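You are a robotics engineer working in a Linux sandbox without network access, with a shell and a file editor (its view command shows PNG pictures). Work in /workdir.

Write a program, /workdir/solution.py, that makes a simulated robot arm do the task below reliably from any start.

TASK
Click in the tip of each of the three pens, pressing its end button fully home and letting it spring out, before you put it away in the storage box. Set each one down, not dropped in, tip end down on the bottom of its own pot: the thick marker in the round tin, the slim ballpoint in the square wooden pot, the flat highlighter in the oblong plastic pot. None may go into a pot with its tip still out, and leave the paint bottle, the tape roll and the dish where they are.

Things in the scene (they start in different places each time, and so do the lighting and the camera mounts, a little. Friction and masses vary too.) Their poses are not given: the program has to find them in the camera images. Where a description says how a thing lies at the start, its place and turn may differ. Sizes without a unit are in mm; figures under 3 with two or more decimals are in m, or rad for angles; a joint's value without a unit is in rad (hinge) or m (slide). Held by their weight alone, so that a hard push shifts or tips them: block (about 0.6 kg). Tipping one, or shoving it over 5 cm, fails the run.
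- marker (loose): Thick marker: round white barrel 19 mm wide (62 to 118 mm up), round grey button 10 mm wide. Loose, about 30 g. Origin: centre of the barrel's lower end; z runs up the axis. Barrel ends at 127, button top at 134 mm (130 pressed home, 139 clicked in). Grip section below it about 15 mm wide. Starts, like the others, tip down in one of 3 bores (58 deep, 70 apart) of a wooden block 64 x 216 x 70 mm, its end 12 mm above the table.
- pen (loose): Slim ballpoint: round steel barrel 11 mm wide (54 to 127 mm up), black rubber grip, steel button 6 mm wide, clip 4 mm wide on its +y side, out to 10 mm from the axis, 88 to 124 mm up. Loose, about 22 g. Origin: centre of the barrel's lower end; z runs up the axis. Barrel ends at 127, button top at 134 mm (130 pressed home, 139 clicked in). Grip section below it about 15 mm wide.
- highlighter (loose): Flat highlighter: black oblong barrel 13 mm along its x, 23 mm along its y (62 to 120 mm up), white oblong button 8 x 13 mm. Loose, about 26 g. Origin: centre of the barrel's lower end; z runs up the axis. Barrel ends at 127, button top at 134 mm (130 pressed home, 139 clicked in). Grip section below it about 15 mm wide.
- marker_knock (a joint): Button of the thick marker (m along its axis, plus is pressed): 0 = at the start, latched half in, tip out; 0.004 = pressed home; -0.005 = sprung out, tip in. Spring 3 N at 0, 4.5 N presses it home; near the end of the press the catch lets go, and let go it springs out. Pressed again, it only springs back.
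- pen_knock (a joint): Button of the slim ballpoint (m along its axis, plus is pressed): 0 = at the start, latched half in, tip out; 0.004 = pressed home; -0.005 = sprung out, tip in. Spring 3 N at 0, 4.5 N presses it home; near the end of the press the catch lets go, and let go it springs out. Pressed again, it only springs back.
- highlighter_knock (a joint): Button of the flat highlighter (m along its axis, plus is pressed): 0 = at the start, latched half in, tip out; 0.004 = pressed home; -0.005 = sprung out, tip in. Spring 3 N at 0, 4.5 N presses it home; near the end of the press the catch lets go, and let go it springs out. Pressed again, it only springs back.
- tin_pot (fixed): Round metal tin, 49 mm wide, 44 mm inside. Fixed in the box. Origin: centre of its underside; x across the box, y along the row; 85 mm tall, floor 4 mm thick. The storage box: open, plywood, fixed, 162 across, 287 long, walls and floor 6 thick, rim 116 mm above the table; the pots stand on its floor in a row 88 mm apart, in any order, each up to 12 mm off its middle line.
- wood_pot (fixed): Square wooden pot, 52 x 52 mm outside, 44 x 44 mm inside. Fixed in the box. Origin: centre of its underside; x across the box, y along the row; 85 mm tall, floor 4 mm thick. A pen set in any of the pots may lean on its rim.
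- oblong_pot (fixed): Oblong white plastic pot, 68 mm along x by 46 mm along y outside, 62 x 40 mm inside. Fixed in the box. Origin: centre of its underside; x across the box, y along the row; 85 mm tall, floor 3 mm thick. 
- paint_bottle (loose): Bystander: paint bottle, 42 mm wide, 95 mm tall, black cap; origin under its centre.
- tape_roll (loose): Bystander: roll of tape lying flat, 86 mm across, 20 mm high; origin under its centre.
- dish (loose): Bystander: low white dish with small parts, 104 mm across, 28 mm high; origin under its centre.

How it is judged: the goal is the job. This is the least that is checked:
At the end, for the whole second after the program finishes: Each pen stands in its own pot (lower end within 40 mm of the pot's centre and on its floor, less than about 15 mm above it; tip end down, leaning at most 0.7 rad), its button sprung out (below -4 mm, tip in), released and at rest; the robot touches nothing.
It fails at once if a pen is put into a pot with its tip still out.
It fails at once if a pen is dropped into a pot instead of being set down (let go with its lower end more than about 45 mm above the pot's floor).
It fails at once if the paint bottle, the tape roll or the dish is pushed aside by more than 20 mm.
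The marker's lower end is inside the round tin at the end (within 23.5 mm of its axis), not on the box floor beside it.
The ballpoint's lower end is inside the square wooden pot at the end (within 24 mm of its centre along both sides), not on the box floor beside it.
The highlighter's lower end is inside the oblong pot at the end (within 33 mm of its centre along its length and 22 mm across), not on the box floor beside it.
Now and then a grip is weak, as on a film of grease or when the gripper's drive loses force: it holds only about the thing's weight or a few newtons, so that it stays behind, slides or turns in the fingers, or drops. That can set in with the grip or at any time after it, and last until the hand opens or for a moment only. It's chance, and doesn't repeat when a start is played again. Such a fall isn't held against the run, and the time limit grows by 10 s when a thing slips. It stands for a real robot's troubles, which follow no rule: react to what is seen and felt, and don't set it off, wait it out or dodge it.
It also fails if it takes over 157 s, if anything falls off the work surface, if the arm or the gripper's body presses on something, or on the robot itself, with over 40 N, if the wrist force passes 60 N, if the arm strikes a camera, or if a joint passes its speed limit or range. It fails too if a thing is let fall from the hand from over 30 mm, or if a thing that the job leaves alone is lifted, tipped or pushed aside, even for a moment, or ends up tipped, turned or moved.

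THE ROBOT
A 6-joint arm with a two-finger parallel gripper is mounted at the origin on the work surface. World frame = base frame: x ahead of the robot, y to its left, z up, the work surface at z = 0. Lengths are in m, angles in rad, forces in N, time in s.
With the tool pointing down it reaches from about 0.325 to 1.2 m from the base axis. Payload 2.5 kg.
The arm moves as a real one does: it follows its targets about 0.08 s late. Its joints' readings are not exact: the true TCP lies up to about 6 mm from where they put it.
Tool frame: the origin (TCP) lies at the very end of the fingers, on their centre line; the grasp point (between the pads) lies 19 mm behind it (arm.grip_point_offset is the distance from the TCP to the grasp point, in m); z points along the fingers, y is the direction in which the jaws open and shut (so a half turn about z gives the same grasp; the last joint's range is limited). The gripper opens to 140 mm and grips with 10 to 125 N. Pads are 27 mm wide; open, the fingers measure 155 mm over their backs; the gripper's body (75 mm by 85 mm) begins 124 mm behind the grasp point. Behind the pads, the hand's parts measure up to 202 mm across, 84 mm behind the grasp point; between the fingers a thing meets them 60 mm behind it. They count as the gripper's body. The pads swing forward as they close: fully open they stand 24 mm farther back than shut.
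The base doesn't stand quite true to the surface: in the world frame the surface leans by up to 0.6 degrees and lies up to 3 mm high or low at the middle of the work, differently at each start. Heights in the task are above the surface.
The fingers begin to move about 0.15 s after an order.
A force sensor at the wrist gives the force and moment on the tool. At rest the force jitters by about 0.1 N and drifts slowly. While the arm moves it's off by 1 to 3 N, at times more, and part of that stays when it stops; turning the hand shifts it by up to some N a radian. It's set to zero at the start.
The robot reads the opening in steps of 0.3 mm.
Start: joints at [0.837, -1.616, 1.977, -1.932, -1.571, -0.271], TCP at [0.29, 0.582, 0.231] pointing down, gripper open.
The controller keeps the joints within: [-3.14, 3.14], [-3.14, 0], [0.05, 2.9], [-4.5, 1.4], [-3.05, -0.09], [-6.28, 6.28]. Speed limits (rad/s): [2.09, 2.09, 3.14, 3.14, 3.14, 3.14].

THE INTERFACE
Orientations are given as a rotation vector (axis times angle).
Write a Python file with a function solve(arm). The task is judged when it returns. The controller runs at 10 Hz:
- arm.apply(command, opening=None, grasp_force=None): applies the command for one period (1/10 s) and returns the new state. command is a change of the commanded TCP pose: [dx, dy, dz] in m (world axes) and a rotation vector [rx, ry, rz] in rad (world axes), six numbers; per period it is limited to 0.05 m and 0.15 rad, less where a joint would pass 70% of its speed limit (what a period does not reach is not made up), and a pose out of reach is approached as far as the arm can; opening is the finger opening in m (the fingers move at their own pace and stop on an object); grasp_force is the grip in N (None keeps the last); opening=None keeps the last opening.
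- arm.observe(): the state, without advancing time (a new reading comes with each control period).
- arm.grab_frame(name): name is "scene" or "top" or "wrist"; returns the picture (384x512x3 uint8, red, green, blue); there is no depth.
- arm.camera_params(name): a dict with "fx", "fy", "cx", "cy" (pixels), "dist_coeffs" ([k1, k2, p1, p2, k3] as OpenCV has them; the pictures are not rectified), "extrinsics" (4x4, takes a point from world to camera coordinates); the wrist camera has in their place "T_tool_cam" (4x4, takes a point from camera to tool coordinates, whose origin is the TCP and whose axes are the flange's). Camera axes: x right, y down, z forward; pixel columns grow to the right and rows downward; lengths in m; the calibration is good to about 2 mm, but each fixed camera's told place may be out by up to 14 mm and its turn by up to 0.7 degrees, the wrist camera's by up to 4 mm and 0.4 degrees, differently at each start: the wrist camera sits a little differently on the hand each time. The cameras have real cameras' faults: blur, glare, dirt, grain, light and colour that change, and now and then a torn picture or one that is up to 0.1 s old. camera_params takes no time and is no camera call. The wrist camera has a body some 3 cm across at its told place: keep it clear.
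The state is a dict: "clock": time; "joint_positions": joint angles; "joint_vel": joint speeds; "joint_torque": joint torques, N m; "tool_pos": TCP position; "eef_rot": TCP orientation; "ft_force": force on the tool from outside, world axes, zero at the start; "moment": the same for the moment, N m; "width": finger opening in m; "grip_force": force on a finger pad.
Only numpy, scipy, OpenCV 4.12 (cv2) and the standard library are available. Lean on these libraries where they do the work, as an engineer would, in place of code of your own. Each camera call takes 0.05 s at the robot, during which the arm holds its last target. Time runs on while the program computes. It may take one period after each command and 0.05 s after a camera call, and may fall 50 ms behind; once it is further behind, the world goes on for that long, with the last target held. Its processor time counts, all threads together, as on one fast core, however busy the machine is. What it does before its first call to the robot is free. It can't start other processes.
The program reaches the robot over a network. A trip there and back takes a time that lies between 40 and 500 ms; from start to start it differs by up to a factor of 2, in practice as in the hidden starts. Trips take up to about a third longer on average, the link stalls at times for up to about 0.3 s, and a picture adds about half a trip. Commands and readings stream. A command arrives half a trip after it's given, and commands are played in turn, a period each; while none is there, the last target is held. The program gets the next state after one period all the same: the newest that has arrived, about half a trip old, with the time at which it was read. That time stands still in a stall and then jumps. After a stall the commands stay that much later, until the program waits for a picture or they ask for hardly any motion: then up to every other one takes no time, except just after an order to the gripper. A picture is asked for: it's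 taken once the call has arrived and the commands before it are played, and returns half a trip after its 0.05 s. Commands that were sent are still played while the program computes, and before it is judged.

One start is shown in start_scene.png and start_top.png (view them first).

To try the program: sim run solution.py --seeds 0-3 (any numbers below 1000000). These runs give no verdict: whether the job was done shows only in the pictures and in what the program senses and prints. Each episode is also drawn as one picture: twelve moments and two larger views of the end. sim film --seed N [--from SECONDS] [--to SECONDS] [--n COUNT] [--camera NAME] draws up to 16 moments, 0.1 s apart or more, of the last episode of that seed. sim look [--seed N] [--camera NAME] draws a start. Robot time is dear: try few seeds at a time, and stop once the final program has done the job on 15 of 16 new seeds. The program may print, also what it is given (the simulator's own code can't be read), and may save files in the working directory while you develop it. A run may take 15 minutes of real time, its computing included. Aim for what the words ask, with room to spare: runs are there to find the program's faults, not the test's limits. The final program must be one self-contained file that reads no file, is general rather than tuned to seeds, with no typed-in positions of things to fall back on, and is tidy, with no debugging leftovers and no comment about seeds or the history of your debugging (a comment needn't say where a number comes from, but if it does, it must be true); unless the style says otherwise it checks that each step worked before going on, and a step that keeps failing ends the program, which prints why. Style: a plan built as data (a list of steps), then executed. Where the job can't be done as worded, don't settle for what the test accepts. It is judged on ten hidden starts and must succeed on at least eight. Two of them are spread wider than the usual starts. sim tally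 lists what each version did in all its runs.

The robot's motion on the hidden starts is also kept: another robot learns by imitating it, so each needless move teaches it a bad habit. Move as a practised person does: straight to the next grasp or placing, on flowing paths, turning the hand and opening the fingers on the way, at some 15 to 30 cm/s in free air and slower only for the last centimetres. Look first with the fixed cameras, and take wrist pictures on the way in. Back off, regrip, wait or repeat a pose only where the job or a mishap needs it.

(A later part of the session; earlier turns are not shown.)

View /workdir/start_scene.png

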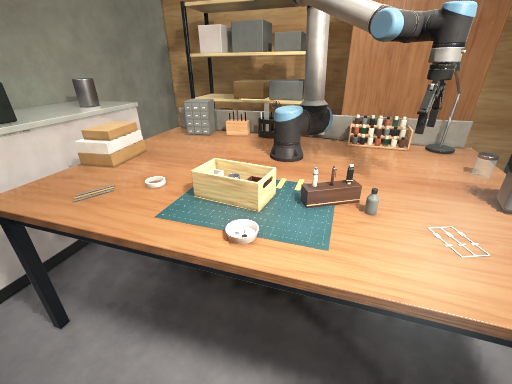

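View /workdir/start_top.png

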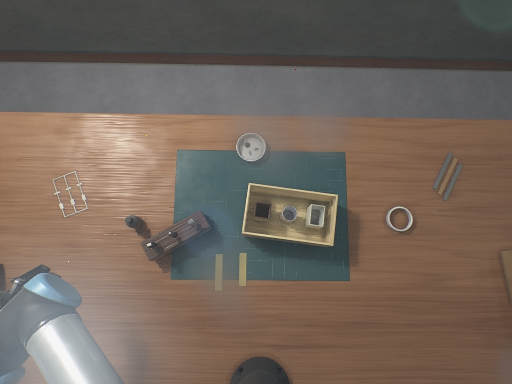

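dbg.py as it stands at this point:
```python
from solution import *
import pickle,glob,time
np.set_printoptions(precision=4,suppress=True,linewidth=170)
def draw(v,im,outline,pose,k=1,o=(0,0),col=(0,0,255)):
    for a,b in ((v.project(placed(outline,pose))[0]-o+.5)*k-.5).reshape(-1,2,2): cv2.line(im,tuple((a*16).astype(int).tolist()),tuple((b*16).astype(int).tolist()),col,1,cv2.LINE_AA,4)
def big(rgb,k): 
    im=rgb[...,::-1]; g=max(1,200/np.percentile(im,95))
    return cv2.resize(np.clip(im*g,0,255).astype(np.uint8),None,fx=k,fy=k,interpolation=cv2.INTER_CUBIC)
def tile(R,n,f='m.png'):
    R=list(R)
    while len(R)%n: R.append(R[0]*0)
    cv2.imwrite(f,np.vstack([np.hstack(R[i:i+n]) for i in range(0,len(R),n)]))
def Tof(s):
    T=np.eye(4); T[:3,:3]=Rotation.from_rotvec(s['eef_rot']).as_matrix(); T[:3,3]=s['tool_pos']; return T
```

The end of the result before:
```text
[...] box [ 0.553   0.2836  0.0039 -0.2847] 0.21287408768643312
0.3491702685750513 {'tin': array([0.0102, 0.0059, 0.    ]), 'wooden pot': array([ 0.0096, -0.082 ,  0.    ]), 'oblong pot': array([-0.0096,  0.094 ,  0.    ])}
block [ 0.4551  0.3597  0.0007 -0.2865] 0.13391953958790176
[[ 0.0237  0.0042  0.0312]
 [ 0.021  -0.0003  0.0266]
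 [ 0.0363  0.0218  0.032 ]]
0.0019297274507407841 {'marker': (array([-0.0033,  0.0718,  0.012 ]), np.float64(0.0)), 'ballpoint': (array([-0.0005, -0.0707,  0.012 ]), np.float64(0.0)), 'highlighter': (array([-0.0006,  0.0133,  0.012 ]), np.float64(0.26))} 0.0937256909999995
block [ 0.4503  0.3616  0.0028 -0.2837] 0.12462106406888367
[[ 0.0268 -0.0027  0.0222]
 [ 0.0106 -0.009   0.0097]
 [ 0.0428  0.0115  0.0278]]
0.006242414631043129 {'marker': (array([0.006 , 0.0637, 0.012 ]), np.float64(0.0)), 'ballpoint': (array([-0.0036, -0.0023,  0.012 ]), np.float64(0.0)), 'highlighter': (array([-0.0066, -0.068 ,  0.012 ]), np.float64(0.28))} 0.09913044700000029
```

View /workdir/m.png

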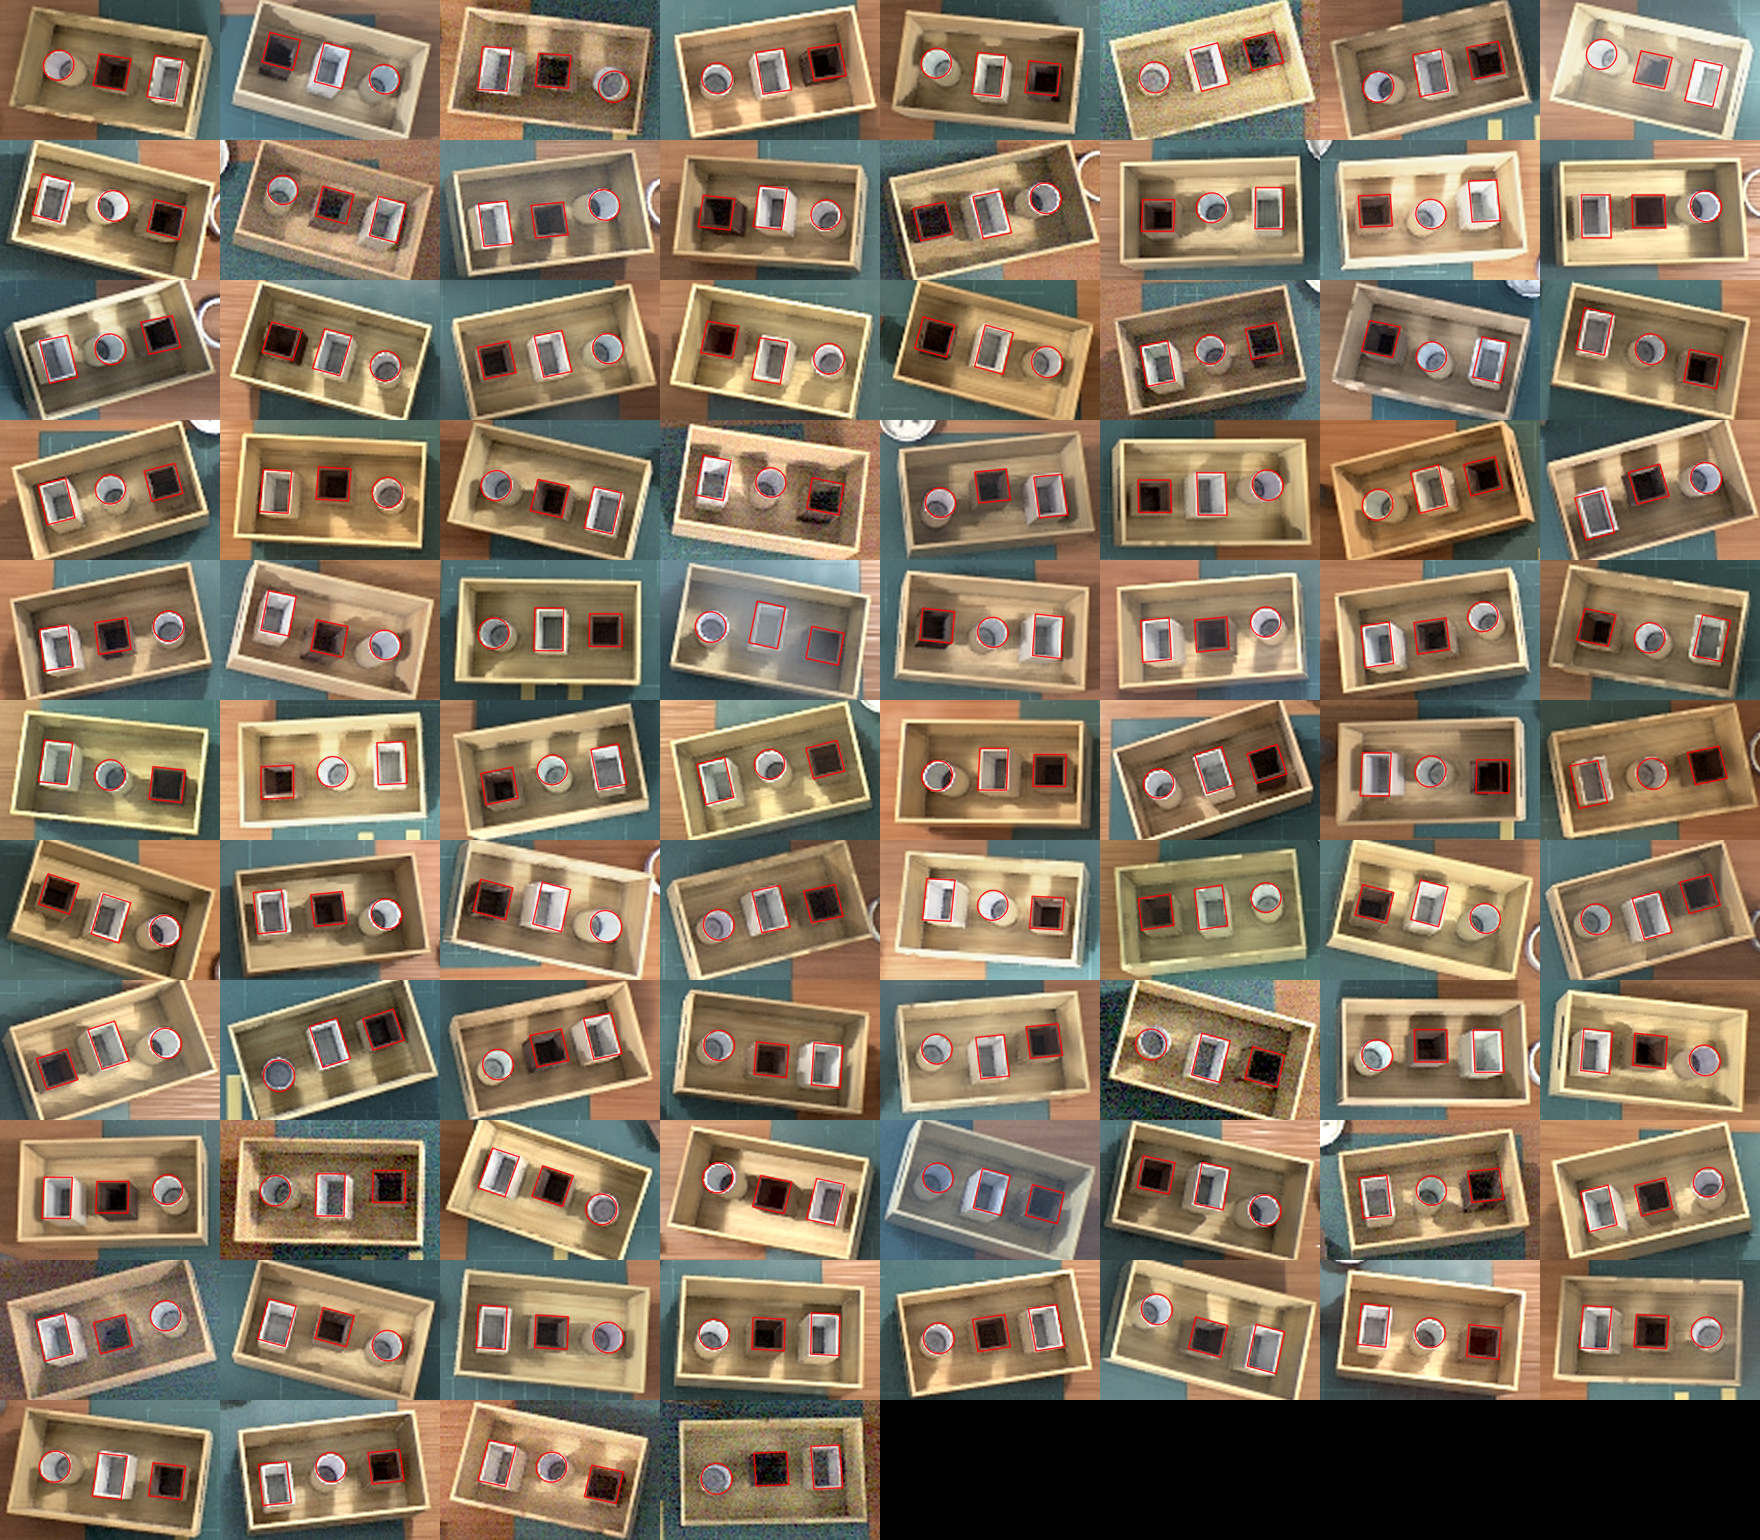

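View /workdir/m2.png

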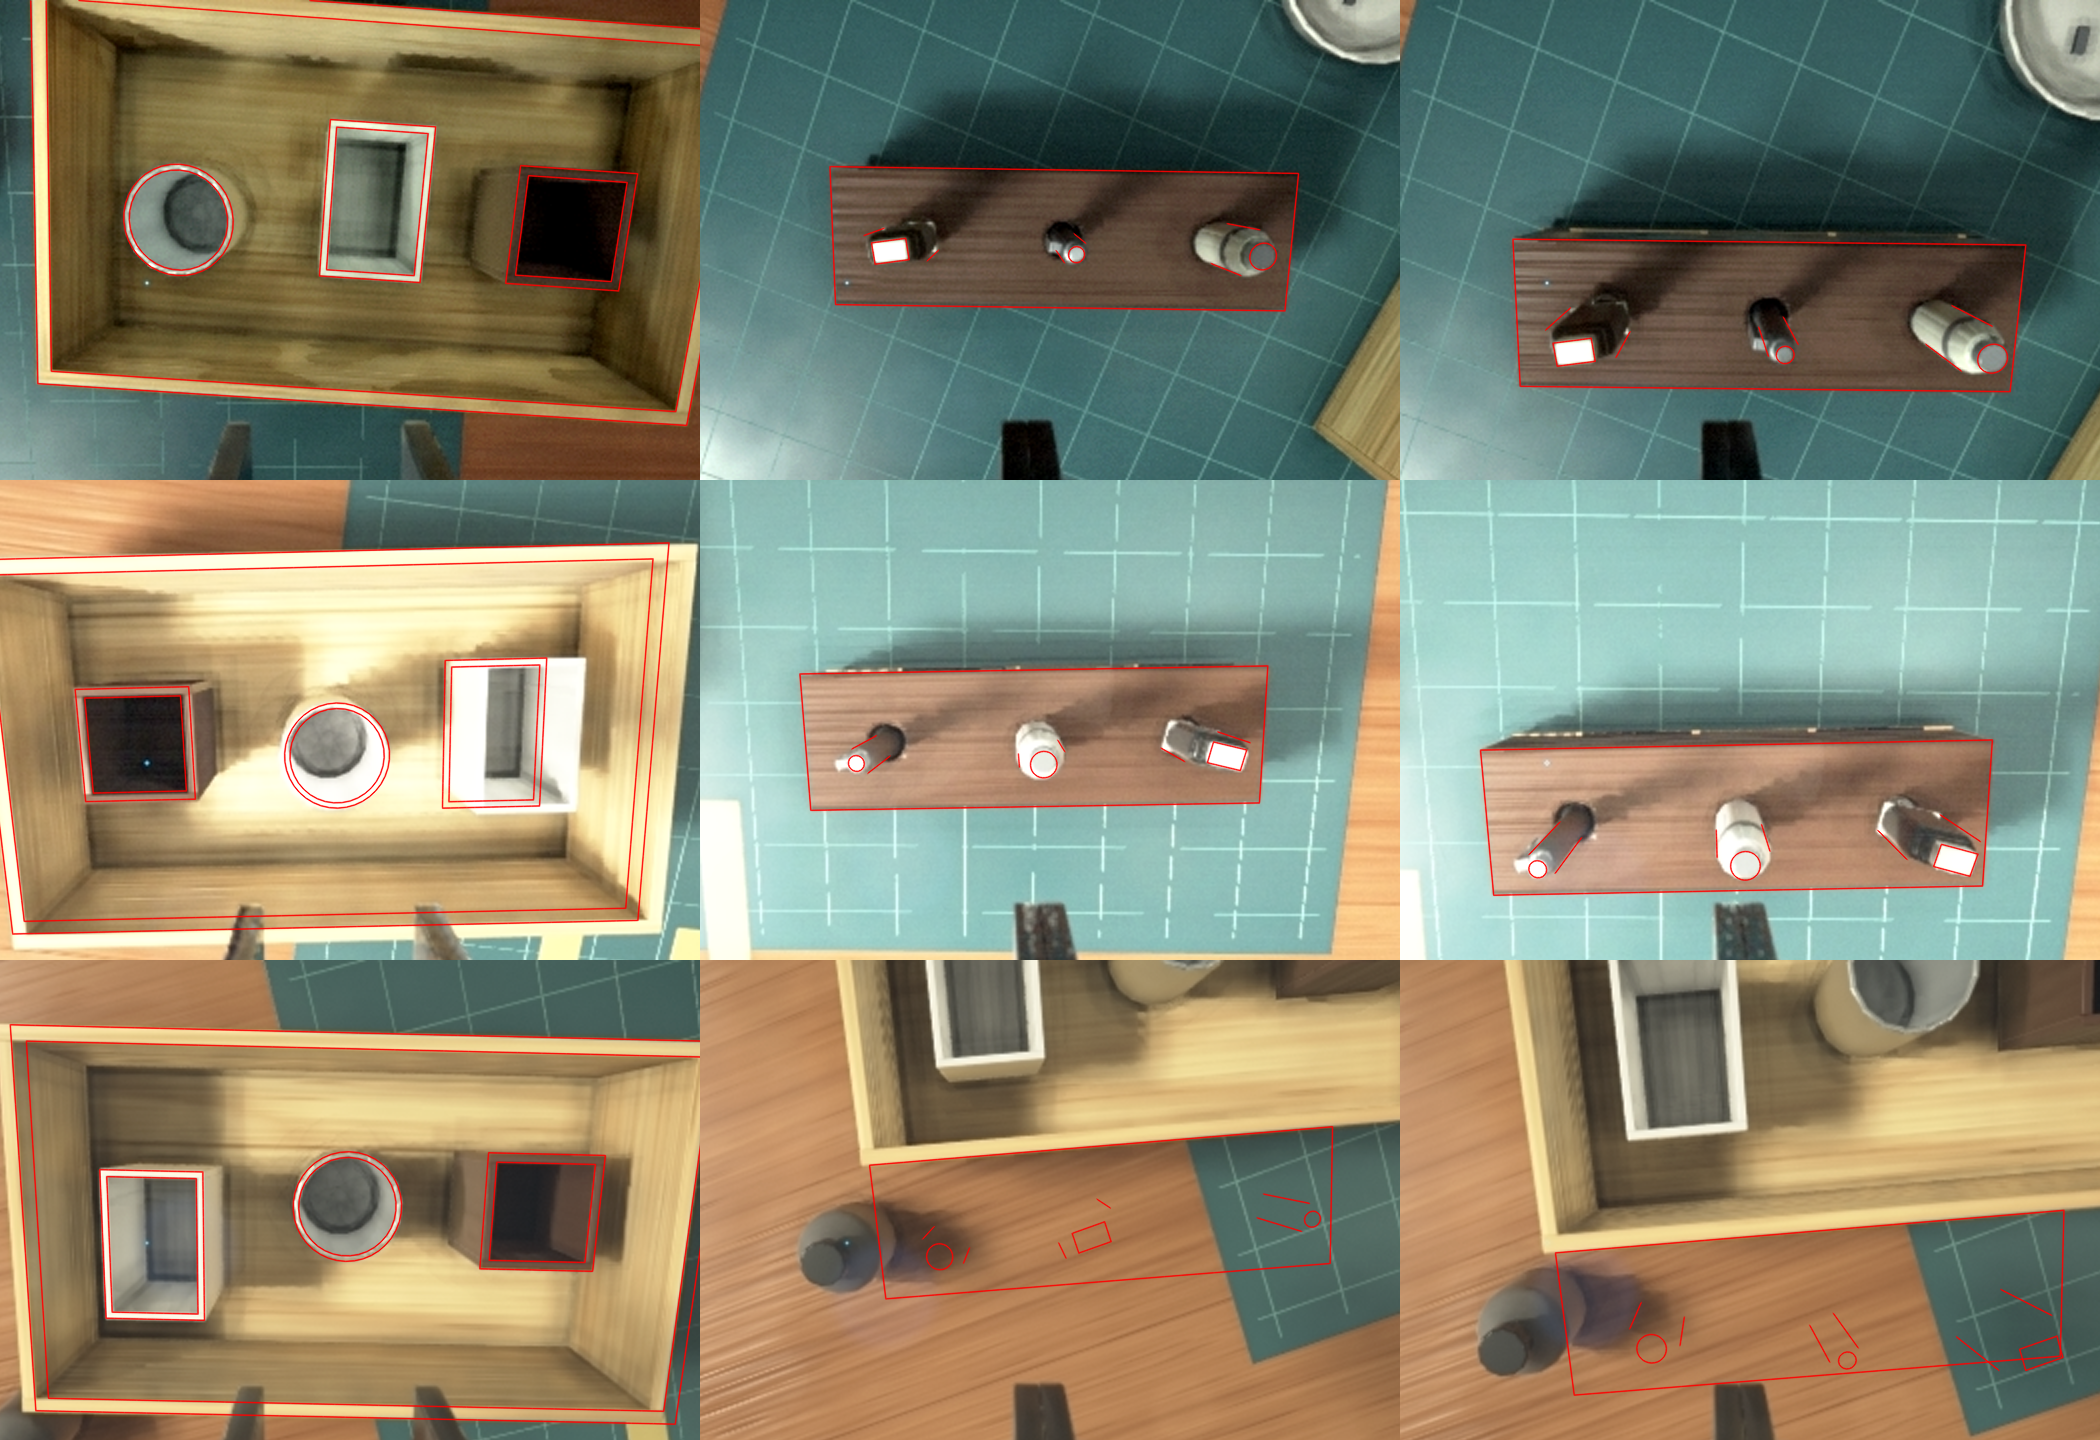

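```bash
cd /workdir; cat >> solution.py <<'E'


# ---------------------------------------------------------------- the hand
# A hand pose is (x, y, z, yaw, tilt): yaw is the heading of the camera's side of the hand,
# and a positive tilt swings the fingertips away from that side.

PERIOD = 0.1
FAST, TURN_RATE = 0.27, 1.2


def orientation(pose):
    return Rotation.from_euler("ZYX", (pose[3], pose[4], np.pi))


def hand_pose(position, yaw, tilt=0.0):
    return np.array([*position, yaw, tilt])


class Hand:
    """Streams smooth paths to the arm and keeps track of the commanded pose."""

    def __init__(self, arm):
        self.arm, self.state = arm, arm.observe()
        yaw, tilt, _ = Rotation.from_rotvec(self.state["eef_rot"]).as_euler("ZYX")
        self.pose = hand_pose(self.state["tool_pos"], yaw, tilt)
        self.camera_to_tool = np.array(arm.camera_params("wrist")["T_tool_cam"])
        self.opening = self.grip = None

    def step(self, pose):
        turn = (orientation(pose) * orientation(self.pose).inv()).as_rotvec()
        self.state = self.arm.apply(np.concatenate([pose[:3] - self.pose[:3], turn]), self.opening, self.grip)
        self.pose, self.opening, self.grip = np.array(pose), None, None

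    def hold(self, periods):
        for _ in range(periods):
            self.step(self.pose)

    def set_fingers(self, opening, grip=None):
        """The order goes out with the next step."""
        self.opening, self.grip = opening, grip

    def path(self, legs, blend=0.4):
        """Poses, one a period, along legs of (pose, speed); a running mean rounds corners, start and stop."""
        poses = np.array([self.pose] + [pose for pose, _ in legs])
        times = np.cumsum([0] + [max(np.linalg.norm(d[:3]) / speed, np.linalg.norm(d[3:]) / TURN_RATE, 1e-6)
                                 for d, (_, speed) in zip(np.diff(poses, axis=0), legs)])
        ticks = PERIOD * np.arange(1, np.ceil((times[-1] + blend) / PERIOD) + 1)
        window = ticks[:, None] - np.linspace(0, blend, 21)
        return np.stack([np.interp(window, times, values).mean(1) for values in poses.T], 1)

    def move(self, legs, blend=0.4):
        for pose in self.path(legs, blend):
            self.step(pose)

    def look(self, camera):
        params = self.arm.camera_params(camera)
        if camera != "wrist":
            return View(self.arm.grab_frame(camera), params, np.linalg.inv(params["extrinsics"]))
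        self.hold(2)
        picture = self.arm.grab_frame(camera)
        self.state = self.arm.observe()
        tool = np.eye(4)
        tool[:3, :3], tool[:3, 3] = orientation(self.pose).as_matrix(), self.pose[:3]
        return View(picture, params, tool @ self.camera_to_tool)
E
cat solution.py > probe.py; cat >> probe.py <<'E'
import pickle
class Rec:
    def __init__(s,arm): s.a=arm; s.log=[]; s.pics=[]; s.tag=''
    def __getattr__(s,n): return getattr(s.a,n)
    def apply(s,c,o=None,g=None):
        st=s.a.apply(c,o,g); s.log.append((s.tag,np.array(c),o,st)); return st
    def grab_frame(s,n):
        im=s.a.grab_frame(n); s.pics.append((n,im,s.a.camera_params(n),s.a.observe(),s.h.pose.copy())); return im
def solve(arm):
    arm=Rec(arm); h=Hand(arm); arm.h=h
    v=h.look('top'); box=find_box(v); b=find_block(v,box); pots,_=find_pots(v,box)
    yaw=b[3]+np.pi/2*np.sign(box[1]-b[1]); vy=yaw-.8*np.sign(yaw-h.pose[3])
    h.set_fingers(0.,30); h.move([(hand_pose(b[:3]-.035*heading(vy)+.225*UP,vy),FAST)])
    v=h.look('wrist'); b,sc=v.fit(ring((.064,.216),.07,.008),b,(.036,.036,0,.1),(.004,.004,.004,.025)); print(b,sc)
    q=child(b,(0,0,.012)); top=q[:3]+.134*UP
    h.move([(hand_pose(top+.03*UP,yaw),FAST),(hand_pose(top+.008*UP,yaw),.08)]); h.look('wrist'); f0=h.state['ft_force'][2]
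    for rep in range(2):
        arm.tag='down'
        for i in range(70):
            p=h.pose.copy(); p[2]=max(p[2]-.0006,h.state['tool_pos'][2]-.002); h.step(p)
            if h.state['ft_force'][2]-f0>12: break
        h.hold(3); arm.tag='up'
        h.move([(h.pose+[0,0,.016,0,0],.01)],.1)
    h.look('wrist'); arm.tag='grasp'
    h.set_fingers(.045); h.hold(6); h.move([(hand_pose(q[:3]+.092*UP,yaw),.12)]); h.look('wrist')
    h.set_fingers(0,15); h.hold(15); h.look('wrist'); arm.tag='lift'
    h.move([(h.pose+[0,0,.04,0,0],.1)]); arm.tag='set'
    h.move([(h.pose-[0,0,.036,0,0],.1)]); h.hold(3); f0=h.state['ft_force'][2]
    for i in range(16):
        p=h.pose.copy(); p[2]=max(p[2]-.0006,h.state['tool_pos'][2]-.003); h.step(p)
        if h.state['ft_force'][2]-f0>30: break
    h.hold(3); arm.tag='lift2'
    h.move([(h.pose+[0,0,.16,0,0],.2)]); h.look('wrist'); h.look('scene')
    py=box[3]+np.pi/2*np.sign(yaw)
    h.move([(hand_pose(box[:3]-.04*heading(py)+.27*UP,py),FAST)]); h.look('wrist'); h.look('scene')
    pickle.dump((arm.log,arm.pics,top),open('d/press.pkl','wb'))
E
sim run probe.py --seeds 1; cat > t.py <<'E'
from dbg import *
log,pics,top=pickle.load(open('d/press.pkl','rb')); z=0.2312
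for tag,c,o,s in log:
    z+=c[2]
    if tag: print(tag,'%.2f cmd %.1f z %.2f'%(s['clock'],(z-top[2])*1e3,(s['tool_pos'][2]-top[2])*1e3),s['ft_force'].round(1),'%.1f %.1f'%(s['width']*1e3,s['grip_force']))
tile([big(p[1],1) for p in pics[1:]],3)
E
python3 t.py
```

View /workdir/m.png

```text
seed 1: ran (29.92 s, 0.34 s of it while the program computed)
  peaks (forces smoothed over 0.04 s; joint_speed as a share of its limit): {'wrist_N': 34.7, 'joint_speed': 0.36}
  printed:
    [0.61056744 0.09790192 0.00349883 0.34485365] 0.21026431463581582
seed 1 drawn, picture: /workdir/pics/film_6_1.png
1 run
down 5.47 cmd 7.4 z 8.00 [-1.   0.9  0.2] 0.0 0.0
down 5.54 cmd 6.8 z 8.01 [-0.9  0.9  0.3] 0.0 0.0
down 5.66 cmd 6.2 z 7.77 [-1.1  0.8  0.3] 0.0 0.0
down 5.77 cmd 5.8 z 7.11 [-1.2  0.8  0.3] 0.0 0.0
down 5.87 cmd 5.2 z 6.52 [-1.   0.7  0.2] 0.0 0.0
down 5.95 cmd 4.6 z 6.08 [-1.4  0.9  0. ] 0.0 0.0
down 6.05 cmd 4.1 z 5.58 [-1.1  0.8  0.3] 0.0 0.0
down 6.14 cmd 3.6 z 5.03 [-1.2  0.9  0.1] 0.0 0.0
down 6.27 cmd 3.0 z 4.33 [-1.5  1.   0.1] 0.0 0.0
down 6.37 cmd 2.4 z 3.82 [-1.5  0.8 -0.2] 0.0 0.0
down 6.46 cmd 1.8 z 3.36 [-1.5  1.   0. ] 0.0 0.0
down 6.56 cmd 1.4 z 2.79 [-1.  1.  0.] 0.0 0.0
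down 6.67 cmd 0.8 z 2.14 [-1.   0.9  0.3] 0.0 0.0
down 6.77 cmd 0.2 z 1.61 [-1.   0.8  0.2] 0.0 0.0
down 6.87 cmd -0.4 z 1.07 [-0.8  1.1  0. ] 0.0 0.0
down 6.96 cmd -0.9 z 0.55 [-1.   1.2  0.2] 0.0 0.0
down 7.07 cmd -1.5 z -0.09 [-0.7  0.7  0.1] 0.0 0.0
down 7.17 cmd -2.1 z -0.65 [-1.1  0.8  0.8] 0.0 0.4
down 7.25 cmd -2.7 z -0.95 [-1.1  0.7  2.5] 0.0 1.2
down 7.34 cmd -3.0 z -1.34 [-1.1  0.8  3.2] 0.0 1.5
down 7.46 cmd -3.3 z -2.00 [-1.2  0.6  3.5] 0.0 1.6
down 7.57 cmd -3.9 z -2.47 [-1.4  0.8  3.8] 0.0 1.8
down 7.67 cmd -4.5 z -2.78 [-1.1  0.6  4.3] 0.0 2.1
down 7.75 cmd -4.8 z -3.09 [-1.   0.5  6. ] 0.0 2.8
down 7.86 cmd -5.1 z -3.72 [-1.1  0.8  4.6] 0.0 2.3
down 7.94 cmd -5.7 z -4.11 [-0.9  0.6  5.5] 0.0 2.6
down 8.06 cmd -6.1 z -4.39 [-0.7  0.9  4.5] 0.0 1.8
down 8.17 cmd -6.4 z -4.95 [-0.7  0.8  4.7] 0.0 2.1
down 8.25 cmd -7.0 z -5.31 [-0.9  0.9  7. ] 0.0 3.4
down 8.35 cmd -7.3 z -5.44 [-0.9  0.7  9.3] 0.0 4.5
down 8.46 cmd -7.4 z -5.62 [-0.9  0.7 11.9] 0.0 5.9
down 8.56 cmd -7.6 z -5.82 [-0.9  0.7 14.8] 0.0 7.3
down 8.67 cmd -7.6 z -5.91 [-1.   0.9 16.1] 0.0 7.9
down 8.77 cmd -7.6 z -5.98 [-0.8  0.8 17. ] 0.0 8.4
down 8.86 cmd -7.6 z -6.01 [-0.9  0.8 17.3] 0.0 8.5
up 8.96 cmd -7.1 z -6.00 [-1.   0.9 17.2] 0.0 8.5
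up 9.05 cmd -6.1 z -6.00 [-0.9  0.8 17.2] 0.0 8.5
up 9.14 cmd -5.1 z -5.92 [-0.9  0.9 16. ] 0.0 7.8
up 9.27 cmd -4.1 z -5.54 [-0.9  1.   9.4] 0.0 4.6
up 9.37 cmd -3.1 z -5.09 [-1.1  0.8  4. ] 0.0 1.9
up 9.43 cmd -2.1 z -4.60 [-1.1  0.9  3.7] 0.0 1.8
up 9.57 cmd -1.1 z -3.38 [-0.9  0.9  3.6] 0.0 1.7
up 9.67 cmd -0.1 z -2.39 [-0.8  0.9  3.3] 0.0 1.6
up 9.75 cmd 0.9 z -1.59 [-1.   1.   3.6] 0.0 1.5
up 9.86 cmd 1.9 z -0.50 [-1.1  0.7  2.9] 0.0 1.4
up 9.97 cmd 2.9 z 0.55 [-1.3  0.7  2.2] 0.0 1.3
up 10.07 cmd 3.9 z 1.56 [-0.9  0.8  2.3] 0.0 1.2
up 10.17 cmd 4.9 z 2.50 [-0.9  0.8  2.5] 0.0 1.1
up 10.27 cmd 5.9 z 3.49 [-0.7  0.6  2. ] 0.0 1.0
up 10.37 cmd 6.9 z 4.39 [-0.9  0.7 -0.1] 0.0 0.0
up 10.47 cmd 7.9 z 5.30 [-0.8  0.8  0.1] 0.0 0.0
up 10.57 cmd 8.4 z 6.30 [-0.9  1.  -0.2] 0.0 0.0
up 10.66 cmd 8.4 z 7.21 [-0.9  0.8 -0. ] 0.0 0.0
down 10.77 cmd 7.8 z 8.10 [-0.9  0.7 -0.1] 0.0 0.0
down 10.86 cmd 7.2 z 8.40 [-0.7  0.9  0.1] 0.0 0.0
down 10.97 cmd 6.6 z 8.17 [-0.7  0.9  0.2] 0.0 0.0
down 11.06 cmd 6.2 z 7.60 [-0.9  0.9 -0. ] 0.0 0.0
down 11.17 cmd 5.6 z 6.94 [-0.7  0.7 -0. ] 0.0 0.0
down 11.23 cmd 5.0 z 6.57 [-0.9  0.7 -0. ] 0.0 0.0
down 11.37 cmd 4.6 z 5.93 [-0.7  0.7  0.1] 0.0 0.0
down 11.47 cmd 4.0 z 5.36 [-0.6  0.6 -0. ] 0.0 0.0
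down 11.56 cmd 3.4 z 4.86 [-0.8  0.6  0.1] 0.0 0.0
down 11.67 cmd 2.9 z 4.33 [-0.9  0.4 -0.2] 0.0 0.0
down 11.75 cmd 2.3 z 3.90 [-0.8  0.7  1.9] 0.0 1.0
down 11.86 cmd 1.9 z 3.38 [-1.   0.5  2.1] 0.0 1.0
down 11.97 cmd 1.4 z 2.84 [-0.8  0.4  2.2] 0.0 1.1
down 12.07 cmd 0.8 z 2.36 [-0.8  0.4  2.3] 0.0 1.1
down 12.17 cmd 0.4 z 1.91 [-0.9  0.6  2.3] 0.0 1.2
down 12.26 cmd -0.1 z 1.44 [-1.   0.8  2.6] 0.0 1.2
down 12.37 cmd -0.6 z 0.89 [-1.1  0.6  2.7] 0.0 1.3
down 12.44 cmd -1.1 z 0.55 [-1.   0.5  3. ] 0.0 1.3
down 12.56 cmd -1.5 z 0.00 [-1.   0.7  3.2] 0.0 1.4
down 12.66 cmd -2.0 z -0.48 [-1.2  0.9  3.5] 0.0 1.4
down 12.77 cmd -2.5 z -0.97 [-1.4  0.8  3.5] 0.0 1.5
down 12.86 cmd -3.0 z -1.33 [-1.2  0.9  3.4] 0.0 1.5
down 12.97 cmd -3.3 z -1.91 [-1.   1.   3.4] 0.0 1.6
down 13.05 cmd -3.9 z -2.29 [-1.1  0.8  3.6] 0.0 1.6
down 13.16 cmd -4.3 z -2.78 [-1.2  0.7  3.6] 0.0 1.7
down 13.26 cmd -4.8 z -3.19 [-0.9  1.   3.6] 0.0 1.7
down 13.36 cmd -5.2 z -3.70 [-0.9  0.8  3.8] 0.0 1.7
down 13.46 cmd -5.7 z -4.12 [-0.8  0.9  4. ] 0.0 1.8
down 13.56 cmd -6.1 z -4.57 [-0.8  0.9  4. ] 0.0 1.8
down 13.67 cmd -6.6 z -5.04 [-0.6  0.9  4.1] 0.0 2.0
down 13.74 cmd -7.1 z -5.30 [-0.7  0.9  6.9] 0.0 3.3
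down 13.86 cmd -7.3 z -5.51 [-0.7  1.1  9.5] 0.0 4.9
down 13.96 cmd -7.5 z -5.69 [-0.9  1.1 12.5] 0.0 6.3
down 14.07 cmd -7.5 z -5.83 [-0.8  0.9 14.8] 0.0 7.4
down 14.15 cmd -7.5 z -5.91 [-0.6  1.  15.8] 0.0 7.9
down 14.26 cmd -7.5 z -5.97 [-0.6  0.9 16.4] 0.0 8.2
up 14.37 cmd -7.0 z -5.97 [-0.7  1.  16.2] 0.0 8.2
up 14.45 cmd -6.0 z -5.96 [-0.8  1.  16.3] 0.0 8.1
up 14.56 cmd -5.0 z -5.85 [-0.6  1.2 14.2] 0.0 7.2
up 14.66 cmd -4.0 z -5.52 [-0.7  1.1  9.1] 0.0 4.6
up 14.73 cmd -3.0 z -5.18 [-0.9  1.   4.6] 0.0 2.2
up 14.87 cmd -2.0 z -4.24 [-1.   1.   3.5] 0.0 1.8
up 14.96 cmd -1.0 z -3.35 [-1.1  0.9  3.3] 0.0 1.7
up 15.07 cmd -0.0 z -2.28 [-1.   0.8  3.3] 0.0 1.6
up 15.16 cmd 1.0 z -1.39 [-1.1  0.6  3. ] 0.0 1.5
up 15.25 cmd 2.0 z -0.49 [-1.   0.8  2.4] 0.0 1.4
up 15.34 cmd 3.0 z 0.43 [-0.9  0.6  2.2] 0.0 1.3
up 15.45 cmd 4.0 z 1.49 [-0.9  0.6  2.4] 0.0 1.2
up 15.53 cmd 5.0 z 2.31 [-1.   0.8  2.1] 0.0 1.1
up 15.66 cmd 6.0 z 3.52 [-1.1  0.8  1.7] 0.0 1.0
up 15.75 cmd 7.0 z 4.17 [-1.3  0.9 -0.5] 0.0 0.0
up 15.84 cmd 8.0 z 4.82 [-1.3  0.7 -0.4] 0.0 0.0
up 15.97 cmd 8.5 z 6.07 [-1.3  0.8 -0. ] 0.0 0.0
up 16.07 cmd 8.5 z 7.07 [-1.5  0.6 -0.2] 0.0 0.0
up 16.17 cmd 8.5 z 7.99 [-1.1  0.8  0.2] 0.0 0.0
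grasp 16.61 cmd 8.5 z 8.50 [-1.3  0.7  0. ] 0.0 0.0
grasp 16.72 cmd 8.5 z 8.48 [-1.2  0.8  0. ] 0.0 0.0
grasp 16.79 cmd 8.5 z 8.49 [-1.3  0.7  0.1] 0.0 0.0
grasp 16.90 cmd 8.5 z 8.49 [-1.2  0.7 -0. ] 16.1 0.0
grasp 17.01 cmd 8.5 z 8.48 [-1.3  0.7  0. ] 42.9 0.0
grasp 17.11 cmd 8.5 z 8.50 [-1.3  0.6  0.1] 45.0 0.0
grasp 17.21 cmd 6.8 z 8.49 [-1.3  0.8  0.1] 45.0 0.0
grasp 17.30 cmd 2.2 z 8.50 [-1.4  0.8 -0. ] 45.0 0.0
grasp 17.42 cmd -5.2 z 7.82 [-1.2  0.7  0.1] 45.0 0.0
grasp 17.51 cmd -15.5 z 5.34 [-0.9  0.6 -0. ] 45.0 0.0
grasp 17.61 cmd -26.4 z -0.14 [-1.5  0.9  0.4] 45.0 0.0
grasp 17.72 cmd -34.4 z -9.32 [-0.5  1.5  0.2] 45.0 0.0
grasp 17.81 cmd -39.6 z -19.01 [-1.   0.7  0.1] 45.0 0.0
grasp 17.90 cmd -41.9 z -28.29 [-0.8  1.  -0.3] 45.0 0.0
grasp 18.01 cmd -42.0 z -36.18 [-1.2  0.9 -0.5] 45.0 0.0
grasp 18.11 cmd -42.0 z -40.43 [-0.6  0.8 -0.2] 45.0 0.0
grasp 18.22 cmd -42.0 z -42.05 [-0.8  0.5  0.2] 45.0 0.0
grasp 18.62 cmd -42.0 z -42.01 [-0.8  0.5  0.2] 45.0 0.0
grasp 18.74 cmd -42.0 z -42.01 [-1.   0.5  0.3] 45.0 0.0
grasp 18.84 cmd -42.0 z -41.99 [-1.   0.5  0.3] 45.0 0.0
grasp 18.91 cmd -42.0 z -41.98 [-0.9  0.3  0.2] 35.2 0.0
grasp 19.02 cmd -42.0 z -41.97 [-1.1  0.4  2.3] 10.1 18.2
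grasp 19.12 cmd -42.0 z -41.89 [-1.1  0.3  1.1] 10.1 18.1
grasp 19.24 cmd -42.0 z -41.88 [-0.9  0.5  1.1] 10.1 18.1
grasp 19.33 cmd -42.0 z -41.89 [-1.   0.3  1.1] 10.1 18.1
grasp 19.43 cmd -42.0 z -41.90 [-1.   0.3  1.2] 10.1 18.1
grasp 19.52 cmd -42.0 z -41.90 [-0.9  0.3  1.1] 10.1 18.1
grasp 19.64 cmd -42.0 z -41.90 [-0.9  0.2  1.2] 10.1 18.1
grasp 19.73 cmd -42.0 z -41.91 [-1.   0.3  1.1] 10.1 18.1
grasp 19.83 cmd -42.0 z -41.90 [-1.   0.3  1. ] 10.1 18.1
grasp 19.94 cmd -42.0 z -41.90 [-1.   0.3  1.1] 10.1 18.1
grasp 20.04 cmd -42.0 z -41.90 [-1.   0.2  1.2] 10.1 18.1
grasp 20.14 cmd -42.0 z -41.90 [-1.   0.3  1.1] 10.1 18.1
grasp 20.24 cmd -42.0 z -41.91 [-1.   0.2  1. ] 10.1 18.1
lift 20.63 cmd -40.6 z -41.89 [-0.9  0.3  1.1] 10.1 18.1
lift 20.73 cmd -36.8 z -41.90 [-1.   0.2  1.1] 10.1 18.1
lift 20.84 cmd -30.6 z -41.21 [-0.9  0.3 -0.4] 10.1 18.0
lift 20.93 cmd -22.0 z -38.81 [-1.   0.6 -0.5] 10.1 18.0
lift 21.04 cmd -13.4 z -33.31 [-1.1  0.6 -0.3] 10.1 18.0
lift 21.13 cmd -7.2 z -26.48 [-1.2  1.1 -1. ] 10.1 18.0
lift 21.23 cmd -3.4 z -17.83 [-1.6  0.8 -0.5] 10.1 18.0
lift 21.34 cmd -2.0 z -9.81 [-1.1  0.8 -0.1] 10.1 18.0
set 21.43 cmd -3.4 z -5.26 [-0.9  0.7  0. ] 10.1 18.0
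set 21.54 cmd -7.2 z -2.50 [-1.   1.  -0.1] 10.1 18.0
set 21.64 cmd -13.4 z -2.70 [-0.9  0.9  0.1] 10.1 18.0
set 21.71 cmd -21.7 z -4.31 [-1.2  0.9  0.5] 10.1 18.0
set 21.84 cmd -29.3 z -10.71 [-1.   0.9  0.5] 10.1 18.0
set 21.93 cmd -34.6 z -17.44 [-0.9  0.8 -0.3] 10.1 18.0
set 22.04 cmd -37.4 z -26.13 [-0.6  0.7 -0.2] 10.1 18.0
set 22.14 cmd -38.0 z -32.47 [-0.7  1.1 -0.7] 10.1 18.0
set 22.23 cmd -38.0 z -35.87 [-0.6  0.6 -0.3] 10.1 18.0
set 22.34 cmd -38.0 z -37.88 [-0.9  0.8 -0.1] 10.1 18.0
set 22.43 cmd -38.0 z -38.09 [-0.9  0.8 -0. ] 10.1 18.0
set 22.54 cmd -38.6 z -38.05 [-1.   0.9  0.1] 10.1 18.0
set 22.64 cmd -39.2 z -38.02 [-1.1  0.8  0.1] 10.1 18.0
set 22.73 cmd -39.8 z -38.30 [-0.9  0.6 -0.1] 10.1 18.0
set 22.83 cmd -40.4 z -38.91 [-0.8  0.8  0.1] 10.1 18.0
set 22.93 cmd -41.0 z -39.52 [-0.7  1.1  0.2] 10.1 18.0
set 23.03 cmd -41.6 z -40.11 [-1.1  1.1  0. ] 10.1 18.0
set 23.14 cmd -42.2 z -40.75 [-1.1  1.1  0.1] 10.1 18.0
set 23.24 cmd -42.8 z -41.36 [-0.9  0.9  0. ] 10.1 18.0
set 23.34 cmd -43.4 z -41.96 [-1.4  0.9  2.8] 10.1 18.3
set 23.44 cmd -44.0 z -42.17 [-1.9  0.8  8.2] 10.1 18.7
set 23.52 cmd -44.6 z -42.34 [-2.6  0.9 12.9] 10.1 19.2
set 23.64 cmd -45.2 z -42.57 [-3.6  0.8 19. ] 10.1 19.9
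set 23.74 cmd -45.6 z -42.79 [-4.1  0.5 24.2] 10.1 20.7
set 23.83 cmd -45.8 z -42.98 [-4.4  0.2 28.7] 10.1 21.5
set 23.93 cmd -46.0 z -43.15 [-4.3  0.3 31. ] 10.1 22.4
set 24.02 cmd -46.0 z -43.22 [-4.5  0.5 32.4] 10.1 22.8
set 24.13 cmd -46.0 z -43.29 [-4.8  0.2 34.2] 10.1 23.2
set 24.23 cmd -46.0 z -43.33 [-4.9  0.3 34.6] 10.1 23.4
lift2 24.34 cmd -43.1 z -43.33 [-4.8  0.2 34.4] 10.1 23.4
lift2 24.44 cmd -35.5 z -43.33 [-4.8  0.2 34.3] 10.1 23.4
lift2 24.54 cmd -23.1 z -42.79 [-3.3  0.5 14.7] 10.1 19.8
lift2 24.64 cmd -6.0 z -39.78 [-1.   0.9 -1.5] 10.1 17.9
lift2 24.74 cmd 14.0 z -30.61 [-0.5  1.2 -1.4] 10.1 17.9
lift2 24.83 cmd 34.0 z -17.70 [-0.9  1.  -1.3] 10.1 17.9
lift2 24.93 cmd 54.0 z 0.39 [-0.4  0.9 -0.8] 10.1 17.9
lift2 25.02 cmd 74.0 z 18.78 [-0.4  0.5 -0.3] 10.1 17.9
lift2 25.12 cmd 91.2 z 38.86 [-0.2  0.8  0. ] 10.1 17.9
lift2 25.24 cmd 103.5 z 62.23 [-1.   0.4  0. ] 10.1 17.9
lift2 25.33 cmd 111.2 z 79.66 [-1.1  0.9 -0.1] 10.1 17.9
lift2 25.44 cmd 114.0 z 96.44 [-1.1  0.6  0.3] 10.1 17.9
lift2 25.53 cmd 114.0 z 106.21 [-0.8  0.5 -0.3] 10.1 17.9
lift2 25.64 cmd 114.0 z 112.57 [-0.8  0.6  0.1] 10.1 17.9
lift2 26.35 cmd 114.1 z 114.00 [-0.7  1.  -0.2] 10.1 17.9
lift2 26.45 cmd 114.3 z 114.00 [-0.9  2.  -0.4] 10.1 17.9
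lift2 26.55 cmd 114.7 z 114.08 [-1.2  2.2 -0.5] 10.1 17.9
lift2 26.65 cmd 115.3 z 114.28 [-1.1  2.4  0.3] 10.1 17.9
lift2 26.75 cmd 115.9 z 114.65 [-1.9  2.6 -0.3] 10.1 17.9
lift2 26.80 cmd 116.6 z 114.87 [-1.6  1.2  0.2] 10.1 17.9
lift2 26.93 cmd 117.2 z 115.66 [-1.5  0.2  0.7] 10.1 17.9
lift2 27.05 cmd 117.8 z 115.89 [-0.7  2.   0.1] 10.1 17.9
lift2 27.14 cmd 118.5 z 116.28 [-0.9  2.4 -0.1] 10.1 17.9
lift2 27.25 cmd 119.1 z 116.96 [-1.   1.   0.2] 10.1 17.9
lift2 27.32 cmd 119.7 z 117.44 [-0.7  0.6  0.3] 10.1 17.9
lift2 27.44 cmd 120.1 z 118.19 [-1.3  1.3 -0.5] 10.1 17.9
lift2 27.55 cmd 120.4 z 118.87 [-0.3  0.1 -0.2] 10.1 17.9
lift2 27.65 cmd 120.5 z 119.45 [-0.7  0.1 -0.5] 10.1 17.9
lift2 27.74 cmd 120.5 z 119.86 [-1.5  0.6 -0.2] 10.1 17.9
lift2 27.82 cmd 120.5 z 120.13 [-1.4  0.1  0.2] 10.1 17.9
lift2 27.94 cmd 120.5 z 120.37 [-1.   0.7 -0.1] 10.1 17.9
```

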